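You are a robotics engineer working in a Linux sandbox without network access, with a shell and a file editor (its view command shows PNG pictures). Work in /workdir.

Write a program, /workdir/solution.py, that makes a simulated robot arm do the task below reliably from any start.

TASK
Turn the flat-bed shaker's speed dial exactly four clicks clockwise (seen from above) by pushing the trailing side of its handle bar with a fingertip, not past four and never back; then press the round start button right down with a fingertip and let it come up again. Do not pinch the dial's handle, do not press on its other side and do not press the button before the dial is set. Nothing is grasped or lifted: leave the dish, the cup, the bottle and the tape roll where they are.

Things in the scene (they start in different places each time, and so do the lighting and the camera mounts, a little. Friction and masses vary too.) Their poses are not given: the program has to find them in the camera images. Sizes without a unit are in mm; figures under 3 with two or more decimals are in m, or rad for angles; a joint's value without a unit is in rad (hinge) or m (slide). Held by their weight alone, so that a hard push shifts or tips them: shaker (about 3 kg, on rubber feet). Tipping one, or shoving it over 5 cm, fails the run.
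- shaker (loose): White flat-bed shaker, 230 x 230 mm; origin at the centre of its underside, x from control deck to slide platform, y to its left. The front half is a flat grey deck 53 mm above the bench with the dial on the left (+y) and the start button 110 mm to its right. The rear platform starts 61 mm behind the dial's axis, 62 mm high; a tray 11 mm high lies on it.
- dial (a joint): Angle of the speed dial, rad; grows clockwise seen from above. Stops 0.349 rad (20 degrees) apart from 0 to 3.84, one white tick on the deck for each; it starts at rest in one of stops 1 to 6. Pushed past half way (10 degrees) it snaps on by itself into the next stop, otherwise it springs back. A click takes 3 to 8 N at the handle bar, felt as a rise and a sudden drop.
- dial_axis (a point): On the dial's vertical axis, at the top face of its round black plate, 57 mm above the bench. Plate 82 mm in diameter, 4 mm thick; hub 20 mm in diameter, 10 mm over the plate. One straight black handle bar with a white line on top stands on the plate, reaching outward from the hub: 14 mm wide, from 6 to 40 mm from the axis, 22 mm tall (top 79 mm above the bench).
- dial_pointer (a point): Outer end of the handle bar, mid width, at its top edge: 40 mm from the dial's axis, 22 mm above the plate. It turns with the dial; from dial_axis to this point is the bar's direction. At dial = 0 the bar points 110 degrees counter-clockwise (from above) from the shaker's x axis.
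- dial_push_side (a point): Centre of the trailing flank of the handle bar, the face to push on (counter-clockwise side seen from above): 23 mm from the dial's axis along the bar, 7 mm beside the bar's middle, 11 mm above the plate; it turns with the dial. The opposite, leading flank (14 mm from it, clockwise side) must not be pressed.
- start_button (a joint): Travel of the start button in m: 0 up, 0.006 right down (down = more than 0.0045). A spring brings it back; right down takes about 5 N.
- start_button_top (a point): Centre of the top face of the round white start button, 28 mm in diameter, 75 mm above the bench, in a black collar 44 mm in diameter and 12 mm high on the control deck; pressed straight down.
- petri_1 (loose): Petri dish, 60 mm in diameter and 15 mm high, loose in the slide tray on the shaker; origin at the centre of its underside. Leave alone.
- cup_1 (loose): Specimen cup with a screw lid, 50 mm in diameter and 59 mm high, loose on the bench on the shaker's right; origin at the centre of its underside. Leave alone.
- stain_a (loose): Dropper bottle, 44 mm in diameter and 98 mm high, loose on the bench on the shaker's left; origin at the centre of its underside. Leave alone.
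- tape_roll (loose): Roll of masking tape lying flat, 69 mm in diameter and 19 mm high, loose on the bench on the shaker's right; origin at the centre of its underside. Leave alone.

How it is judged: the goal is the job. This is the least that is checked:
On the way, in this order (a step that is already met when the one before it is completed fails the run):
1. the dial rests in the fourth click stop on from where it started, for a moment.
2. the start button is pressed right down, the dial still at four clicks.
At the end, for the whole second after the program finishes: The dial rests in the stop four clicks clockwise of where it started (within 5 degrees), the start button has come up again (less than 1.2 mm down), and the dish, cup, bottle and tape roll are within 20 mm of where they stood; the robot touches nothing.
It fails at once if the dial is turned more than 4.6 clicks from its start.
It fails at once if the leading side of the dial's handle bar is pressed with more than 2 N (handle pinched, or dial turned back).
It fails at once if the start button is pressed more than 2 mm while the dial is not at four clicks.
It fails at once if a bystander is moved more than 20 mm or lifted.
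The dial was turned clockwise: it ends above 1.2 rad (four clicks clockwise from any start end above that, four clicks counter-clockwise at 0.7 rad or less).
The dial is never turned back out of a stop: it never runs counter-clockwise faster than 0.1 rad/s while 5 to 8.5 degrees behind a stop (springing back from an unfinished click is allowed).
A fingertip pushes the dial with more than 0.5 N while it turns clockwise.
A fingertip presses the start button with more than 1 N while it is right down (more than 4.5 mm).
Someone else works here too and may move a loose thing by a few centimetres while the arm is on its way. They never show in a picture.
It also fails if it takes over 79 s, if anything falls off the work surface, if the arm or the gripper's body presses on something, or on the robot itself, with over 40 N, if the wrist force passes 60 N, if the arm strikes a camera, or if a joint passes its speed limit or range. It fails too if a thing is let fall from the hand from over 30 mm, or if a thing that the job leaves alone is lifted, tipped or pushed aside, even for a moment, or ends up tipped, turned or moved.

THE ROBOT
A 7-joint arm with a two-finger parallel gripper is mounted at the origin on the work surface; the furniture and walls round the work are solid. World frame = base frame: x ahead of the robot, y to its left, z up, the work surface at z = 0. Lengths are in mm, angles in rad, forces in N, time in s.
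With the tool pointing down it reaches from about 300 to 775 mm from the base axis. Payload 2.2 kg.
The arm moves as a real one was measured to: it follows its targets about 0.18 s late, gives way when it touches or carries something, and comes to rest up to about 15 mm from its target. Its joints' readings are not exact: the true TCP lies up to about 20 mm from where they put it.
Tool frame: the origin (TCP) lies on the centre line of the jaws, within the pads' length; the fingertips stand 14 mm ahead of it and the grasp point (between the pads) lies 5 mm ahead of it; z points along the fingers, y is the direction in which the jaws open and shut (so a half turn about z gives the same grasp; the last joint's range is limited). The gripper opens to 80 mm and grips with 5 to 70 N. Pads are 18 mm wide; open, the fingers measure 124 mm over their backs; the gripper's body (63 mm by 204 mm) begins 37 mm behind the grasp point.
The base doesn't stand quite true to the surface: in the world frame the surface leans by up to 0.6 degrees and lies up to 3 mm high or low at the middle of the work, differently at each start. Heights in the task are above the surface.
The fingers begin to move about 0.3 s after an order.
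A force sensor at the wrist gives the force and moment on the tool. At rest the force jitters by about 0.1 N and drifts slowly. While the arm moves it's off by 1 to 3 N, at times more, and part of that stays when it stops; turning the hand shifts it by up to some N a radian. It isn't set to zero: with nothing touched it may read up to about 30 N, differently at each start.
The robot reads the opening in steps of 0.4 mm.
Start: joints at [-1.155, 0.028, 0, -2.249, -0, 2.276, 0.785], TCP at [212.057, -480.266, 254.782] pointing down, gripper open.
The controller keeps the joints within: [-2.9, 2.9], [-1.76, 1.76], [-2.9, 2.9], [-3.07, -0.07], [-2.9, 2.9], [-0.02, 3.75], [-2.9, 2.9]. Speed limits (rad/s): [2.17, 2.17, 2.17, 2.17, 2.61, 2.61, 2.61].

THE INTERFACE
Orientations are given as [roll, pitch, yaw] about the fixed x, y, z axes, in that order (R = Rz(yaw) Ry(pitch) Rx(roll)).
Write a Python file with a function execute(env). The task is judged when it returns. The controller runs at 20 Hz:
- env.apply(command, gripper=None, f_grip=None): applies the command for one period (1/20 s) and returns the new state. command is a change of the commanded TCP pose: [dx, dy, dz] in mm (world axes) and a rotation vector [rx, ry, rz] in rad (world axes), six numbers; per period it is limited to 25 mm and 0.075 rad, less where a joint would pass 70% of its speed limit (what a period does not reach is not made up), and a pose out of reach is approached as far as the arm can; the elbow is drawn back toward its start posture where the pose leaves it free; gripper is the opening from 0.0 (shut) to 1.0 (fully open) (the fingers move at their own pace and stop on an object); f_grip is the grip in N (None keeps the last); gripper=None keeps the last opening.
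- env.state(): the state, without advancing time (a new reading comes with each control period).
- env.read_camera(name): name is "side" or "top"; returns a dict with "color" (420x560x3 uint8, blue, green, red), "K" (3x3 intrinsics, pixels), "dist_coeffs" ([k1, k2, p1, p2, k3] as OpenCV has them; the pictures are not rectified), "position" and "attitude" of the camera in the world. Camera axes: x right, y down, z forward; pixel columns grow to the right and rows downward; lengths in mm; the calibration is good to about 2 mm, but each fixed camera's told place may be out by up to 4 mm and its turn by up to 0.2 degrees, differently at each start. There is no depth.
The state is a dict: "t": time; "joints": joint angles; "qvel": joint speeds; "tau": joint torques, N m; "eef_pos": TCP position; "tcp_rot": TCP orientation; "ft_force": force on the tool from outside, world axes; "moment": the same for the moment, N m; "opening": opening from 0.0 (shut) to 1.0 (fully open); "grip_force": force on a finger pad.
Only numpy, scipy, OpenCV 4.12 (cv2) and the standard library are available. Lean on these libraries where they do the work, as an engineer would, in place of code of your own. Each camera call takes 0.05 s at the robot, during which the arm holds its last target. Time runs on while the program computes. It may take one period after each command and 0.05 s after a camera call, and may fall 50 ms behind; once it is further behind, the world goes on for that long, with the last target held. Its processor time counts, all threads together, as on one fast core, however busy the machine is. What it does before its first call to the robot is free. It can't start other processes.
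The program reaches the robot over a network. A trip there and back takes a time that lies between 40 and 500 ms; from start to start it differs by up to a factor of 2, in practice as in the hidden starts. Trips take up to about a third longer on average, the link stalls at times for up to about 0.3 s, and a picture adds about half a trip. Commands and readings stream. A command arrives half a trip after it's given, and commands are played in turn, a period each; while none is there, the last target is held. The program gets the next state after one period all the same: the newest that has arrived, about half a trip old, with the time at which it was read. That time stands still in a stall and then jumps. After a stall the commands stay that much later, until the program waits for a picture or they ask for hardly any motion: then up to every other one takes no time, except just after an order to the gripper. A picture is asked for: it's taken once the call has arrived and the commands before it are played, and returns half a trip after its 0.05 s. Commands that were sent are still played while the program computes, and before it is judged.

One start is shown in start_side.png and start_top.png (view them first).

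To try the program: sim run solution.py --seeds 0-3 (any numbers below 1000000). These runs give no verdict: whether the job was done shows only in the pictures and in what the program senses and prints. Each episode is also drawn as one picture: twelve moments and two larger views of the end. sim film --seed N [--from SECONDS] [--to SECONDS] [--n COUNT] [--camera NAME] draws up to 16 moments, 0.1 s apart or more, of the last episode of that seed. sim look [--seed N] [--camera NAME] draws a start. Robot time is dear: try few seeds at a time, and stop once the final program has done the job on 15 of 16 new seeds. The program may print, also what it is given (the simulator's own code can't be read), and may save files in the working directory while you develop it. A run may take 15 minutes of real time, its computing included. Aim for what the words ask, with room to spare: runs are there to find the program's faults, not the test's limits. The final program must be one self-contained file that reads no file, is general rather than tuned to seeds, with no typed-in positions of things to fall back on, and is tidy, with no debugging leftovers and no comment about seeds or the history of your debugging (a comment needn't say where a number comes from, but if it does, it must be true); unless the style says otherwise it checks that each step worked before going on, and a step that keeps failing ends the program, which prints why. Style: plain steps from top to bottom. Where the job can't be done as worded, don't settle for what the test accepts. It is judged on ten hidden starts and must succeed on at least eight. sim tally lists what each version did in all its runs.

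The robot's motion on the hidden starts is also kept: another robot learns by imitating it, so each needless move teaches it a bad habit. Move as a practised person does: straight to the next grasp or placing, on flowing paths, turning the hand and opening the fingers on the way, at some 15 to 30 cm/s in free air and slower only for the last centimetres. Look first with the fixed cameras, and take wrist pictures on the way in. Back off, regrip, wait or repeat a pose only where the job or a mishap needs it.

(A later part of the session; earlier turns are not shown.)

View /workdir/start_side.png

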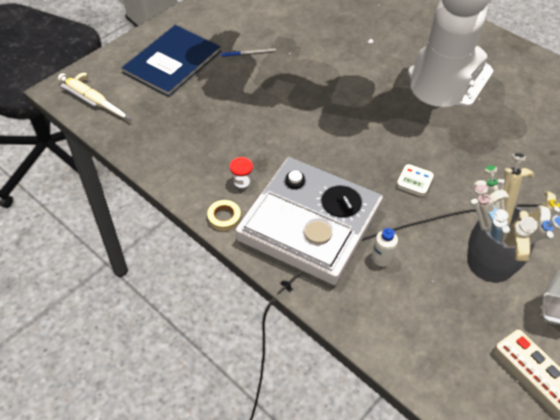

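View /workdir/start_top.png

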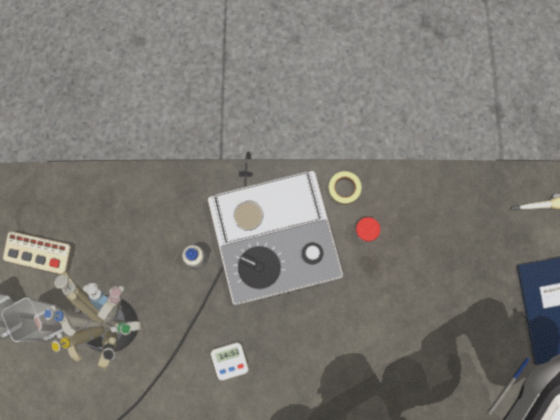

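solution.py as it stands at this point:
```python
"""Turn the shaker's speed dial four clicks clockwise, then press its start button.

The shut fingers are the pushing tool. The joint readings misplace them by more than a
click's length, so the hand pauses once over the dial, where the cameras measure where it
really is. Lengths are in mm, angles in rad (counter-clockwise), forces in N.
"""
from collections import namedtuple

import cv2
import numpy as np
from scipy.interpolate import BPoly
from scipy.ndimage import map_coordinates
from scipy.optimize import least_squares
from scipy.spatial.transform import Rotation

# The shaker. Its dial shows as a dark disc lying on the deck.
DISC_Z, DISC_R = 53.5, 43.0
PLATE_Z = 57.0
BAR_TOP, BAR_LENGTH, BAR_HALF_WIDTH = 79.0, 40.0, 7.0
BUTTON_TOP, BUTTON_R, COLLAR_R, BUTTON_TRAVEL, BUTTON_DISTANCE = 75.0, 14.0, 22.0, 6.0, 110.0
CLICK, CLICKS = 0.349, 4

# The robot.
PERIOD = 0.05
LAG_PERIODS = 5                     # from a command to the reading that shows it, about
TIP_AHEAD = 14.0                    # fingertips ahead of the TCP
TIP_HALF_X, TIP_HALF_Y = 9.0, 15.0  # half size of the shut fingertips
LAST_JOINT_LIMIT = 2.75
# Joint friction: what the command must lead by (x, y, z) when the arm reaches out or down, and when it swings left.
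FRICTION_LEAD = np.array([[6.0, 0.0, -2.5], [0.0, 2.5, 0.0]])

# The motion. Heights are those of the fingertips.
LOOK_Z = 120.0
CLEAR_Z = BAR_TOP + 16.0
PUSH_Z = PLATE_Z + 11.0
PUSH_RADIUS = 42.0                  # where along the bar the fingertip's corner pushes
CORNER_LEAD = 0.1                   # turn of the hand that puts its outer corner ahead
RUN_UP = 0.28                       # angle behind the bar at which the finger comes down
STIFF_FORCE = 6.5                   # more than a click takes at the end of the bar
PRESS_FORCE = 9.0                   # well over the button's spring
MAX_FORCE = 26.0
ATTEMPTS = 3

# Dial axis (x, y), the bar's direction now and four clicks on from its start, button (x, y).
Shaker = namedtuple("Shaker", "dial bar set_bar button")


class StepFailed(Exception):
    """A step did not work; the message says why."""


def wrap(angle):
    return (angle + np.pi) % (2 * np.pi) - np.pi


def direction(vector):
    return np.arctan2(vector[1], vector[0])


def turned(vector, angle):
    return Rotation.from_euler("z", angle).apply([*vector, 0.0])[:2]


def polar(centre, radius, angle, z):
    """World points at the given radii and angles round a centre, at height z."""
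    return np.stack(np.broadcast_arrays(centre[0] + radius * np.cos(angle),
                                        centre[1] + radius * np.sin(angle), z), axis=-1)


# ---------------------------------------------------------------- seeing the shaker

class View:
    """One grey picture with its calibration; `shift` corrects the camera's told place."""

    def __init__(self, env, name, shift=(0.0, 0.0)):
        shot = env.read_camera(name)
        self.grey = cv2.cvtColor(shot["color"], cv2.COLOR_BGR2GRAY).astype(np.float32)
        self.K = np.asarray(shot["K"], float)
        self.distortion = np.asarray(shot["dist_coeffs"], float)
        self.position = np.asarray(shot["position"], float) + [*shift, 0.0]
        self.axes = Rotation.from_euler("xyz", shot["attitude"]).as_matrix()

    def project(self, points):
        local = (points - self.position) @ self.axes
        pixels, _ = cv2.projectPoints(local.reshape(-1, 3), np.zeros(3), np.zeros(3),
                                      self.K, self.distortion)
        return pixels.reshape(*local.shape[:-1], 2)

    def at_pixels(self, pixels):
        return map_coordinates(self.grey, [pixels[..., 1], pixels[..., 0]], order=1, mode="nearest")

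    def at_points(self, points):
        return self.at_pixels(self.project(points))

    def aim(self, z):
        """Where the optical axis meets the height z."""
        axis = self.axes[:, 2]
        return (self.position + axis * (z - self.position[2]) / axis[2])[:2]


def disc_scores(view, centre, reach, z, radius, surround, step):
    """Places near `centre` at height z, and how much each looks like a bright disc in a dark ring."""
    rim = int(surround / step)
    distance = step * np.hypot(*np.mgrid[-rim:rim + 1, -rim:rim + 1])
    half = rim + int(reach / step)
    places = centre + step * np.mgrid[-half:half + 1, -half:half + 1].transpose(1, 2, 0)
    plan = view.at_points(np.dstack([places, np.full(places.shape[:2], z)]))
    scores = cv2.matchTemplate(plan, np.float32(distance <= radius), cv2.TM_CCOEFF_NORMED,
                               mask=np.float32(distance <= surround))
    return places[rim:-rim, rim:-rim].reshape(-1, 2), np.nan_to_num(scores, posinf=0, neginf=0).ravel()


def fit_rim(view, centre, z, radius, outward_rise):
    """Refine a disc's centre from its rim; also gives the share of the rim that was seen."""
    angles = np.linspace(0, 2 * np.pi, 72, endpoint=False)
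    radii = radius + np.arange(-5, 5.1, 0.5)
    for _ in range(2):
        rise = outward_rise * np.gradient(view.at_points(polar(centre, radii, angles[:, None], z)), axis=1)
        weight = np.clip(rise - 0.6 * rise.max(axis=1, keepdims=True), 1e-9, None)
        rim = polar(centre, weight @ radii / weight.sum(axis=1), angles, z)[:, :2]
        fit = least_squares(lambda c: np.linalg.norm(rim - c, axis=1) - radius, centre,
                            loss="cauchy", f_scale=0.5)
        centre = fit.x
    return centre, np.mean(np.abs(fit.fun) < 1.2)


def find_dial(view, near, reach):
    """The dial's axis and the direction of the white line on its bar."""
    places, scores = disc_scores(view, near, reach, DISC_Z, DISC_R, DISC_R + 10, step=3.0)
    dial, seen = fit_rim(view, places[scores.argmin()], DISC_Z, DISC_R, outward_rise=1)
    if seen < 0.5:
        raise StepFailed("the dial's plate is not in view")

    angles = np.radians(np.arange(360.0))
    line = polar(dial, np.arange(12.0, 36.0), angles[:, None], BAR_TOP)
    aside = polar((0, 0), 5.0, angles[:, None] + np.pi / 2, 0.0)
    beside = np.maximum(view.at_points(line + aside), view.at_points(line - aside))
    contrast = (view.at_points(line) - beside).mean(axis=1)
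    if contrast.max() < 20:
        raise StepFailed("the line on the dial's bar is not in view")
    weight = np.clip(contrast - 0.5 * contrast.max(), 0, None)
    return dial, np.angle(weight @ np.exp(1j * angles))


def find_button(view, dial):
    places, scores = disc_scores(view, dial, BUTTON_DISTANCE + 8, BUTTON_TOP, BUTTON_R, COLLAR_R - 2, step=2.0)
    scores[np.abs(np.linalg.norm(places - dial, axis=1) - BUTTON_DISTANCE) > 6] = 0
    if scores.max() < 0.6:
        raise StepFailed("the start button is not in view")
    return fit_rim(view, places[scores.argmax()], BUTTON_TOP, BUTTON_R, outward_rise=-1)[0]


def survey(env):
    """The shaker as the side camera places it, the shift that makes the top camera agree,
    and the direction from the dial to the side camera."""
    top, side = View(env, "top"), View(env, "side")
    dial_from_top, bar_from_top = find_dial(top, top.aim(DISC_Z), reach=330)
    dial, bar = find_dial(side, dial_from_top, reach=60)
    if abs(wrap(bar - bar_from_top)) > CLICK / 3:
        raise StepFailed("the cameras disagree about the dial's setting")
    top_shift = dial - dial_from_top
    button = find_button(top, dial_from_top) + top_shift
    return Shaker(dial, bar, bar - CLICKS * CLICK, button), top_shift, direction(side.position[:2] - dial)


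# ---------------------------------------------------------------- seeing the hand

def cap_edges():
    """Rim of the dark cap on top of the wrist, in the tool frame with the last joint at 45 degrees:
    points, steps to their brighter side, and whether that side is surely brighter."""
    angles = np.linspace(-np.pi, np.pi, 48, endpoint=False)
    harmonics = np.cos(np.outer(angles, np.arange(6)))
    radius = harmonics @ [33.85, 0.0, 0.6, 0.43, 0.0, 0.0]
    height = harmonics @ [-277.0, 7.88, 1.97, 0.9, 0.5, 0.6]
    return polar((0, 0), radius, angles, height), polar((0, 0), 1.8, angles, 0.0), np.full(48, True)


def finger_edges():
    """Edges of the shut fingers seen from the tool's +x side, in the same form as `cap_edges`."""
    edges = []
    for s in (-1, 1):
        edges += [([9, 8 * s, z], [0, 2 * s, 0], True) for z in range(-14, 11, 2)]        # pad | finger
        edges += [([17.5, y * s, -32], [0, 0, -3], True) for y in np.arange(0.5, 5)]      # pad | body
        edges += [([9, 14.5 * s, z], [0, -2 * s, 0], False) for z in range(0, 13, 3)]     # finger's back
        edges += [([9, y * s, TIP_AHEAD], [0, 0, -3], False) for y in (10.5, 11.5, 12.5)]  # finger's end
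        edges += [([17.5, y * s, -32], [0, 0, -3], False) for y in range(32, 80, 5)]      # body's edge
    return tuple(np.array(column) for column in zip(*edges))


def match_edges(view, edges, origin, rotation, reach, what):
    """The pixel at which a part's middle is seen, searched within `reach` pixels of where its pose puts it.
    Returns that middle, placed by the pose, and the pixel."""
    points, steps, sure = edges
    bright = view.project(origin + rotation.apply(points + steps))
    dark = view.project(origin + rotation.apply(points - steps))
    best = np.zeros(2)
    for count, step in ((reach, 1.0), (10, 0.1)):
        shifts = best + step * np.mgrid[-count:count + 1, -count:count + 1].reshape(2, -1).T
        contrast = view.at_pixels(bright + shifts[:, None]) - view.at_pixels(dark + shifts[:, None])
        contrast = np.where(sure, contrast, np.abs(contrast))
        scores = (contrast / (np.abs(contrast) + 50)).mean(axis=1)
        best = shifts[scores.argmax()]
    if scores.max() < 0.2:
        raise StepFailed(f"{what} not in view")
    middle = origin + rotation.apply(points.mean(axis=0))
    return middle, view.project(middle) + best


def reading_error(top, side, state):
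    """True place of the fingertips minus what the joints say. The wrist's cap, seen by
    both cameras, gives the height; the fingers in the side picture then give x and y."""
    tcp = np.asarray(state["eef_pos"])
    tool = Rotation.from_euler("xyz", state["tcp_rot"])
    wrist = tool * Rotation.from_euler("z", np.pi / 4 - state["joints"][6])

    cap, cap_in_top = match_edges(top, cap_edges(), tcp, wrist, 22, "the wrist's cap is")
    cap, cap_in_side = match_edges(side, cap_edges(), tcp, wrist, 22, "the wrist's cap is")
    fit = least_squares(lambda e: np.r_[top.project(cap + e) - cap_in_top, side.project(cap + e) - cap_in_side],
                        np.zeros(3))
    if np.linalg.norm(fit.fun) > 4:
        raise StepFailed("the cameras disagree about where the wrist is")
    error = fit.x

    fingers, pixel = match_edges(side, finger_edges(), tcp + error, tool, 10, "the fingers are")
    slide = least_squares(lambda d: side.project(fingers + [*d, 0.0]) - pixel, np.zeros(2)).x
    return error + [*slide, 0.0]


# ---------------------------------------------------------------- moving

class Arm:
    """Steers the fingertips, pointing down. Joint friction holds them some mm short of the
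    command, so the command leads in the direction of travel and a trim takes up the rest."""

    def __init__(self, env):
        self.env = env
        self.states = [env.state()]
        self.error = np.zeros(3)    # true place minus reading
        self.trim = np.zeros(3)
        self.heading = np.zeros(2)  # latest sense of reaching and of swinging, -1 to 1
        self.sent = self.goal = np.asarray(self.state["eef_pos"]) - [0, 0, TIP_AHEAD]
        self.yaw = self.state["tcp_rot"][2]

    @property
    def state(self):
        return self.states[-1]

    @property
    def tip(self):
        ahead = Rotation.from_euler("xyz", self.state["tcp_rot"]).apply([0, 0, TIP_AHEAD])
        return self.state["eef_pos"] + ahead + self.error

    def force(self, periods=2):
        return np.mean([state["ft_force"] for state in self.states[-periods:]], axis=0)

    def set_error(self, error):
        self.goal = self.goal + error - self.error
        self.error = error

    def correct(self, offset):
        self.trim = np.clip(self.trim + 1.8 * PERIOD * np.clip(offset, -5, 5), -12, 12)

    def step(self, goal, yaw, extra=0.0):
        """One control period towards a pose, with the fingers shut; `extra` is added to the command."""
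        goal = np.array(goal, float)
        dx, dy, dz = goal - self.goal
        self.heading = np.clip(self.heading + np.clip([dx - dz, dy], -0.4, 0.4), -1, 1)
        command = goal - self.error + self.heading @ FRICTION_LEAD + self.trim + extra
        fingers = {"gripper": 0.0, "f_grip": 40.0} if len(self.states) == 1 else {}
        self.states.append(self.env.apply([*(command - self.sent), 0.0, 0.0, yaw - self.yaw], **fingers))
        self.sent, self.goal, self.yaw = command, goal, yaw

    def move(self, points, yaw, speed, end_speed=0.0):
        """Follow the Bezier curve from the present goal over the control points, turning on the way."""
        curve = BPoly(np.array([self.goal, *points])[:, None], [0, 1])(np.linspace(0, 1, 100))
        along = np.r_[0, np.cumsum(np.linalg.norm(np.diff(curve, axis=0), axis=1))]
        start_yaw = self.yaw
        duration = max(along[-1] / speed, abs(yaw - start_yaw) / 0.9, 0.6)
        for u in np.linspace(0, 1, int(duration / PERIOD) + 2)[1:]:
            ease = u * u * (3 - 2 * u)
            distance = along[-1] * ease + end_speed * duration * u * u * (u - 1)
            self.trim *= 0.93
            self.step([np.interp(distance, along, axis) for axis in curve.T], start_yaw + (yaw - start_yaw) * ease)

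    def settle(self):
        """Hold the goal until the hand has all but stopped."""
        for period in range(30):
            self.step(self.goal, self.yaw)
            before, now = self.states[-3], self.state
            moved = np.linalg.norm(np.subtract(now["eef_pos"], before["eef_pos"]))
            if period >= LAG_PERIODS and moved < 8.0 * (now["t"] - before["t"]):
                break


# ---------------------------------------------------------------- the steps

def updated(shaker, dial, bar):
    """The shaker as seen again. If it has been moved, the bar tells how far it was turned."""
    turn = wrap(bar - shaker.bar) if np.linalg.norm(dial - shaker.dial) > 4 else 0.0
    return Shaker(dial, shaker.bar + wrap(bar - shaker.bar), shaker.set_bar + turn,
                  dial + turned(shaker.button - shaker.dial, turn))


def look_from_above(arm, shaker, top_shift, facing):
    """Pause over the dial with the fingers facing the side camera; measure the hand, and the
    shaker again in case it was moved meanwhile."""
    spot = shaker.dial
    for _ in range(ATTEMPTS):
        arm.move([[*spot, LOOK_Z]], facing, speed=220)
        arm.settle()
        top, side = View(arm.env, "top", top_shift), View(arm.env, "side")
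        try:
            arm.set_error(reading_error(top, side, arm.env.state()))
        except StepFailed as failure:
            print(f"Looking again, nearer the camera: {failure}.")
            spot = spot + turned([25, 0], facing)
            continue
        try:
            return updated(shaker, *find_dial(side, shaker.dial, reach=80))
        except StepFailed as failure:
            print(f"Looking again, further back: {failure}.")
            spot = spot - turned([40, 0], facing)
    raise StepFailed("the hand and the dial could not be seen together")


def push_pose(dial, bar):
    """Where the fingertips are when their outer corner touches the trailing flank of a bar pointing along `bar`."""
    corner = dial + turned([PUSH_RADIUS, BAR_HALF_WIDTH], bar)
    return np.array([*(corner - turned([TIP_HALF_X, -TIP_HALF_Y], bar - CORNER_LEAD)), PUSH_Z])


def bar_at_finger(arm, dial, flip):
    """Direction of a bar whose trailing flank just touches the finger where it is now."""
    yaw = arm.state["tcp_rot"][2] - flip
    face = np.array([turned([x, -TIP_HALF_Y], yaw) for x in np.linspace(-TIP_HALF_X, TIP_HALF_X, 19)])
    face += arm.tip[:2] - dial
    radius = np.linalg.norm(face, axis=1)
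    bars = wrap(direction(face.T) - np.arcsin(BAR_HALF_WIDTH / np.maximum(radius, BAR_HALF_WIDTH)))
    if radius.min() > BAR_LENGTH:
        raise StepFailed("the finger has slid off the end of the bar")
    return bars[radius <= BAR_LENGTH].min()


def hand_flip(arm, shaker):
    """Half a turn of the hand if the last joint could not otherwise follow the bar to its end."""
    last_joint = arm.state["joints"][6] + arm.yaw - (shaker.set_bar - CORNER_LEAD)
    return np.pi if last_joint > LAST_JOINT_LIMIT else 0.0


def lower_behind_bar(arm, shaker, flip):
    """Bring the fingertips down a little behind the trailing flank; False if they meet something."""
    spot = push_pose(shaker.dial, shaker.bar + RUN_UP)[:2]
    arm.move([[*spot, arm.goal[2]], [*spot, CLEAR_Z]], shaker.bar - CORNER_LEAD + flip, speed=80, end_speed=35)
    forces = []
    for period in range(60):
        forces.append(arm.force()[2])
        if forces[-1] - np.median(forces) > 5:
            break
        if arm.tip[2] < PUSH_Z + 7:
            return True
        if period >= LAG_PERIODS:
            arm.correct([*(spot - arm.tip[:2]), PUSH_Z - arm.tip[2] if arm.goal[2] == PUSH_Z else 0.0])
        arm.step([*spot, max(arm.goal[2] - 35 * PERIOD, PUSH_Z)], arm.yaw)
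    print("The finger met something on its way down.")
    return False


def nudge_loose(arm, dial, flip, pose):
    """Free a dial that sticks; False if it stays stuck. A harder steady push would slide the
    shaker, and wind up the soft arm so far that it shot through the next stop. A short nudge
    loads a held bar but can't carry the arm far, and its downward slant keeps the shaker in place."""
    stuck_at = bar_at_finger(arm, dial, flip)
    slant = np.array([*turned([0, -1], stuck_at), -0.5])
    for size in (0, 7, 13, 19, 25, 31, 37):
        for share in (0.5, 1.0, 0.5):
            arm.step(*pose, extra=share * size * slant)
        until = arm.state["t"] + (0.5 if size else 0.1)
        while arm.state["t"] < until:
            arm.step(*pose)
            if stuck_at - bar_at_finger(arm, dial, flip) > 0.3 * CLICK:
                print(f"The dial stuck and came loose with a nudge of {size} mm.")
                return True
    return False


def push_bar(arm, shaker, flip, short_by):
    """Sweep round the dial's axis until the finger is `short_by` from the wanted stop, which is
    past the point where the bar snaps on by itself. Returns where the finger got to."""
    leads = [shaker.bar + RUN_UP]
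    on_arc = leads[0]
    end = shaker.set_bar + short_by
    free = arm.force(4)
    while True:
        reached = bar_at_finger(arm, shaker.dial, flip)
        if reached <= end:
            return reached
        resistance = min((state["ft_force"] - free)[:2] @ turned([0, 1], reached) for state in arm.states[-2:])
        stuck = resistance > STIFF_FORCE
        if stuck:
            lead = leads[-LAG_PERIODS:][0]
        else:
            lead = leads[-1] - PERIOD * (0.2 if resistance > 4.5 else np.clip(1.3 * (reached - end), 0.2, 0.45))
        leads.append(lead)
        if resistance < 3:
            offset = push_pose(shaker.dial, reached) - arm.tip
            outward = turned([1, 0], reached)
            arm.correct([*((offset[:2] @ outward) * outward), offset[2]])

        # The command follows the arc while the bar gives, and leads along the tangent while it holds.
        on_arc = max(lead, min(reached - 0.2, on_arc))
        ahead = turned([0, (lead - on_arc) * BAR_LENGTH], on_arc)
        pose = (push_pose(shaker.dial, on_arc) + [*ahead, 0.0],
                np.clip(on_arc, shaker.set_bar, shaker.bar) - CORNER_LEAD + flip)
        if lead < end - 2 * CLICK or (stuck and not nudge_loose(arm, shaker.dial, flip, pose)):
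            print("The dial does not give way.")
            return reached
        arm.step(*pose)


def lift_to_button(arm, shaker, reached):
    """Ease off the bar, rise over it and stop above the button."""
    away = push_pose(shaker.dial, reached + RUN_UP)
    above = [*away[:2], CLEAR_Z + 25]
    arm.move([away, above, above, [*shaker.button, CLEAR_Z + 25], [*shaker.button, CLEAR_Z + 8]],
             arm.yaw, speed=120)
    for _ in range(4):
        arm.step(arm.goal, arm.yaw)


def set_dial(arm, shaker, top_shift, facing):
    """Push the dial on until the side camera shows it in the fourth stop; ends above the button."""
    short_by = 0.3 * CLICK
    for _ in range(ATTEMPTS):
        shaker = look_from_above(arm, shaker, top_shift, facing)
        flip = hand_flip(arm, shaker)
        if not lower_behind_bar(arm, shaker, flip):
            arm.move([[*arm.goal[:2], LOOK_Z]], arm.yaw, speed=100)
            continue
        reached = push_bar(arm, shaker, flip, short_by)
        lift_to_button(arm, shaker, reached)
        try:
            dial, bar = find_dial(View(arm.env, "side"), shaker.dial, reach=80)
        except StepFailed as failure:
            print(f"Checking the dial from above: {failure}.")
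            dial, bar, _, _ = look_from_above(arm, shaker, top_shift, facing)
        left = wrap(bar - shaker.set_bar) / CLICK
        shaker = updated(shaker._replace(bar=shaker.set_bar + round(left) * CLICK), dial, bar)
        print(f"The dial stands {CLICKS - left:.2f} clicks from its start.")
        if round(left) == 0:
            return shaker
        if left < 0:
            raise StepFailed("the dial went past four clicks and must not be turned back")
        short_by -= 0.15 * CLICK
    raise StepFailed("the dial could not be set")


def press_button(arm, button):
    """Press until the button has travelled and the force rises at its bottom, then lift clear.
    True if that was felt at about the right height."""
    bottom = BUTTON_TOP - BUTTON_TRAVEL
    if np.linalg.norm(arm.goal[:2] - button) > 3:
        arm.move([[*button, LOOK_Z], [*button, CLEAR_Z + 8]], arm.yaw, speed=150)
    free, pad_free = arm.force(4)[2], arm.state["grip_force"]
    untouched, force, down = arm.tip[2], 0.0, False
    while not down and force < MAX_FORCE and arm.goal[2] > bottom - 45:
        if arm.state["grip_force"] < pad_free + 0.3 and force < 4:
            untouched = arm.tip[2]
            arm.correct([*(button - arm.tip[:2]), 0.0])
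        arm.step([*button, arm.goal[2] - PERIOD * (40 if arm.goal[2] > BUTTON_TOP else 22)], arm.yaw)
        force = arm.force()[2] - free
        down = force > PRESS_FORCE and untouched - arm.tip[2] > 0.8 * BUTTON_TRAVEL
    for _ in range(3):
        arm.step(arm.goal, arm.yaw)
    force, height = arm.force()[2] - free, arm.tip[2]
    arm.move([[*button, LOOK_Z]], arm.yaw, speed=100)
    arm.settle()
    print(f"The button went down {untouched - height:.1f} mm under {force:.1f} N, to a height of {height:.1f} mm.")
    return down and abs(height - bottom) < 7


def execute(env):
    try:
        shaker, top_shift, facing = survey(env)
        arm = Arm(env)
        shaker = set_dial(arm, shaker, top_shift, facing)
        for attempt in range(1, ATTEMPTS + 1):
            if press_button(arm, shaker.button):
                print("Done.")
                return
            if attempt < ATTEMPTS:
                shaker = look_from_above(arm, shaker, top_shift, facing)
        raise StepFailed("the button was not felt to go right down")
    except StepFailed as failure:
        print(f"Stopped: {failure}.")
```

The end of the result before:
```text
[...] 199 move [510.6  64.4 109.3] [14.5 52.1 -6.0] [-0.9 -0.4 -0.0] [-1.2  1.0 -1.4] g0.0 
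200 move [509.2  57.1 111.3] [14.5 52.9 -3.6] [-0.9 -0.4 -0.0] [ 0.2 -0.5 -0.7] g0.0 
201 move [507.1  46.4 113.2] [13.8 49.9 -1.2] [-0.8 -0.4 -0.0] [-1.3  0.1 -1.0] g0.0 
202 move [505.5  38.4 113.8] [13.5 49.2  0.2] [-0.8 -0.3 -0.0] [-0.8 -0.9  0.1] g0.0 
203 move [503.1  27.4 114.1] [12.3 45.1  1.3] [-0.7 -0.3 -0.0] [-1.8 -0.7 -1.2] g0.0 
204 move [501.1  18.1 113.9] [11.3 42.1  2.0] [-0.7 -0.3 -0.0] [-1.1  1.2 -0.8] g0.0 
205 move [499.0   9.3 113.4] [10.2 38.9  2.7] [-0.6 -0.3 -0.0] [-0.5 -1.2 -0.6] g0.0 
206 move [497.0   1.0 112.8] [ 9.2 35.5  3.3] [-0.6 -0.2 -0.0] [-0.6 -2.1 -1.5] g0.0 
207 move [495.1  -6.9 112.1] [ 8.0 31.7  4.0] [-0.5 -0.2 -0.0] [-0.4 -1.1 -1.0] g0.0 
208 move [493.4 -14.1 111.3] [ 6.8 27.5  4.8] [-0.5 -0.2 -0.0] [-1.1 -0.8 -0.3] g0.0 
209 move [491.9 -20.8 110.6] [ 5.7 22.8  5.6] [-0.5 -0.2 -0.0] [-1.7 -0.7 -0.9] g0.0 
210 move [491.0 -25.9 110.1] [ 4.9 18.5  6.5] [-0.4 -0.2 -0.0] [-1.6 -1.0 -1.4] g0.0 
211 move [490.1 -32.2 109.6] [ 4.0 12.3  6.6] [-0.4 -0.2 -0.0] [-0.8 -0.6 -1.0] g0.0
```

```bash
cd /workdir; python3 - <<'E'
s=open('solution.py').read()
def rep(a,b):
    global s
    assert a in s,a
    s=s.replace(a,b)
rep('''def find_dial(view, near, reach):
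    """The dial's axis and the direction of the white line on its bar."""''','''def find_dial(view, near, reach, bar_between=(-np.pi, np.pi)):
    """The dial's axis and the direction of the white line on its bar."""''')
rep("angles = np.radians(np.arange(360.0))","angles = np.arange(*bar_between, 0.015)")
rep("""    weight = np.clip(contrast - 0.5 * contrast.max(), 0, None)
    return dial, np.angle(weight @ np.exp(1j * angles))
""","""    weight = np.clip(contrast - 0.5 * contrast.max(), 0, None)
    weight[np.abs(angles - angles[contrast.argmax()]) > CLICK] = 0
    return dial, np.average(angles, weights=weight)
""")
rep("return updated(shaker, *find_dial(side, shaker.dial, reach=80))",
    "return updated(shaker, *find_dial(side, shaker.dial, 80, (shaker.bar - 0.7, shaker.bar + 0.7)))")
rep('''    def force(self, periods=2):''','''    @property
    def finger_load(self):
        """Push on the shut fingers, which their two pads share, with brief knocks left out."""
        return 2 * min(state["grip_force"] for state in self.states[-2:])

    def force(self, periods=2):''')
a=s.index("def nudge_loose"); b=s.index("def lift_to_button")
s=s[:a]+'''def nudge_loose(arm, dial, flip, pose):
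    """Free a dial that sticks; False if it stays stuck. A harder steady push would slide the
    shaker, and wind up the soft arm so far that it shot through the next stop. A short nudge
    loads a held bar but can't carry the arm far, and its downward slant keeps the shaker in place."""
    stuck_at = bar_at_finger(arm, dial, flip)
    slant = np.array([*turned([0, -1], stuck_at), -0.5])

    def comes_loose(within):
        until = arm.state["t"] + within
        while arm.state["t"] < until:
            arm.step(*pose)
            if stuck_at - bar_at_finger(arm, dial, flip) > 0.3 * CLICK:
                return True
        return False

    if comes_loose(within=0.25):
        return True
    for size in NUDGES:
        for share in (0.5, 1.0, 0.5):
            arm.step(*pose, extra=share * size * slant)
        if comes_loose(within=0.5):
            print(f"The dial stuck and came loose with a nudge of {size} mm.")
            return True
    return False


def push_bar(arm, shaker, flip, short_by):
    """Sweep round the dial's axis until the finger is `short_by` from the wanted stop, which is
    past the point where the bar snaps on by itself. Returns where the finger got to."""
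    end = shaker.set_bar + short_by
    on_arc = shaker.bar + RUN_UP
    leads = [on_arc]  # the commanded bar directions so far
    free = arm.force(4)
    while True:
        reached = bar_at_finger(arm, shaker.dial, flip)
        if reached <= end:
            return reached
        if arm.finger_load < 3:
            offset = push_pose(shaker.dial, reached) - arm.tip
            outward = turned([1, 0], reached)
            arm.correct([*((offset[:2] @ outward) * outward), offset[2]])

        stuck = arm.finger_load > STUCK_LOAD
        if stuck:
            lead = leads[-LAG_PERIODS:][0]  # the command that caused this load
        elif arm.finger_load > CLICK_LOAD:
            lead = leads[-1] - SLOW_TURN * PERIOD
        else:
            lead = leads[-1] - np.clip(1.3 * (reached - end), SLOW_TURN, FAST_TURN) * PERIOD
        leads.append(lead)

        # The command follows the arc while the bar gives, and leads along the tangent while it holds.
        on_arc = max(lead, min(reached - 0.2, on_arc))
        ahead = turned([0, (lead - on_arc) * BAR_LENGTH], on_arc)
        pose = (push_pose(shaker.dial, on_arc) + [*ahead, 0.0],
                np.clip(on_arc, shaker.set_bar, shaker.bar) - CORNER_LEAD + flip)
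        blocked = lead < end - 2 * CLICK or np.linalg.norm(arm.force() - free) > MAX_FORCE
        if blocked or (stuck and not nudge_loose(arm, shaker.dial, flip, pose)):
            print("The dial does not give way.")
            return reached
        arm.step(*pose)


'''+s[b:]
rep("STIFF_FORCE = 6.5                   # more than a click takes at the end of the bar\n",
"""SLOW_TURN, FAST_TURN = 0.2, 0.45    # rad/s
CLICK_LOAD, STUCK_LOAD = 4.5, 6.5   # at the end of the bar: the most a click takes, and clearly more
NUDGES = (7, 13, 19, 25, 31, 37)
""")
rep('''        try:
            dial, bar = find_dial(View(arm.env, "side"), shaker.dial, reach=80)
        except StepFailed as failure:
            print(f"Checking the dial from above: {failure}.")
            dial, bar, _, _ = look_from_above(arm, shaker, top_shift, facing)
''','''        dial, bar = read_dial(arm, shaker)
''')
rep('''def set_dial(''','''def read_dial(arm, shaker):
    """The dial as the side camera sees it after a push; the hand rises if it is in the way."""
    for _ in range(ATTEMPTS):
        try:
            return find_dial(View(arm.env, "side"), shaker.dial, 80, (shaker.set_bar - 0.7, shaker.bar + 0.7))
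        except StepFailed as failure:
            print(f"Looking again, with the hand higher: {failure}.")
            arm.move([arm.goal + [0, 0, 40]], arm.yaw, speed=100)
            arm.settle()
    raise StepFailed("the dial's setting could not be checked")


def set_dial(''')
open('solution.py','w').write(s)
E
cat > movetest.py <<'E'

def execute(env):
    e=_Env(env)
    true,ts,facing=survey(e); arm=Arm(e)
    for ang,rot in((0,.2),(60,-.2),(120,.1),(180,0),(240,-.1),(300,.2)):
        d=turned([45,0],facing+np.radians(ang))
        fake=Shaker(true.dial+d,true.bar+rot,true.set_bar+rot,true.dial+d+turned(true.button-true.dial,rot))
        print('hover offset',ang)
        try:
            r=look_from_above(arm,fake,ts,facing); print('   miss',(r.dial-true.dial).round(1),np.degrees(r.set_bar-true.set_bar).round(1),(r.button-true.button).round(1))
        except StepFailed as f: print(f)
    _pk.dump((e.shots,e.log),open('data/m_%d.pkl'%int(_tm.time()*1000%1e10),'wb'))
E
cat solution.py devtail.py movetest.py > dev.py; sim run dev.py --seeds 8,7 | grep -v seen
python3 - <<'E'
import pickle,glob,cv2,numpy as np
ims=[]
for f in sorted(glob.glob('/workdir/data/r_*')):
    sh,log=pickle.load(open(f,'rb')); S=[s['color'] for s in sh if s['name']=='side']
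    ims.append(cv2.absdiff(S[0],S[-1])[100:340,140:460]*2)
ims=(ims+[0*ims[0]]*5)[:15]
cv2.imwrite('/workdir/pics/d.png',np.vstack([np.hstack(ims[i:i+5]) for i in(0,5,10)]))
E
```

View /workdir/pics/d.png

```text
seed 8: ran (13.51 s, 0.06 s of it while the program computed)
  peaks (forces smoothed over 0.04 s; joint_speed as a share of its limit): {'wrist_N': 0.73, 'joint_speed': 0.2}
  printed:
    hover offset 0
      error [-11.5  -1.1  -7. ]
       miss [0.6 0.5] -0.7 [-0.8  0.6]
    hover offset 60
      error [-10.8  -1.1  -6.6]
       miss [0.6 0.3] 0.6 [1.7 0.2]
    hover offset 120
      error [-10.1  -1.5  -5.3]
       miss [ 0. -0.] 0.0 [ 0.1 -0. ]
    hover offset 180
      error [-9.2 -0.2 -5.6]
       miss [-0.1 -0.1] -0.1 [-0.2 -0.1]
    hover offset 240
      error [-9.7 -0.2 -6.4]
       miss [-0. -0.] -0.0 [-0.1 -0. ]
    hover offset 300
      error [-9.9 -1.  -7.8]
       miss [0.2 0.3] -0.3 [-0.3  0.4]
seed 7: ran (15.44 s)
  peaks (forces smoothed over 0.04 s; joint_speed as a share of its limit): {'wrist_N': 0.78, 'joint_speed': 0.23}
  printed:
    hover offset 0
      error [-12.5   2.8 -10.9]
    Looking again, further back: the dial's plate is not in view.
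      error [-12.1   2.9 -10.6]
       miss [0.4 0.2] 0.4 [1.2 0. ]
    hover offset 60
      error [-12.1   1.8 -10.4]
       miss [0.4 0.1] 0.3 [0.9 0. ]
    hover offset 120
      error [-11.8   1.9 -10.1]
       miss [-0.2  0.3] -1.0 [-2.1  0.7]
    hover offset 180
      error [-11.2   2.3  -9.9]
       miss [-0.  -0.2] 0.1 [ 0.1 -0.2]
    hover offset 240
      error [-11.3   3.  -10.4]
       miss [-0.  -0.1] 0.2 [ 0.4 -0.2]
    hover offset 300
      error [-11.4   3.1 -11.6]
       miss [0.5 0.4] 0.3 [1.  0.3]
seed 7 drawn, picture: /workdir/pics/film_30_7.png
seed 8 drawn, picture: /workdir/pics/film_30_8.png
2 run
```

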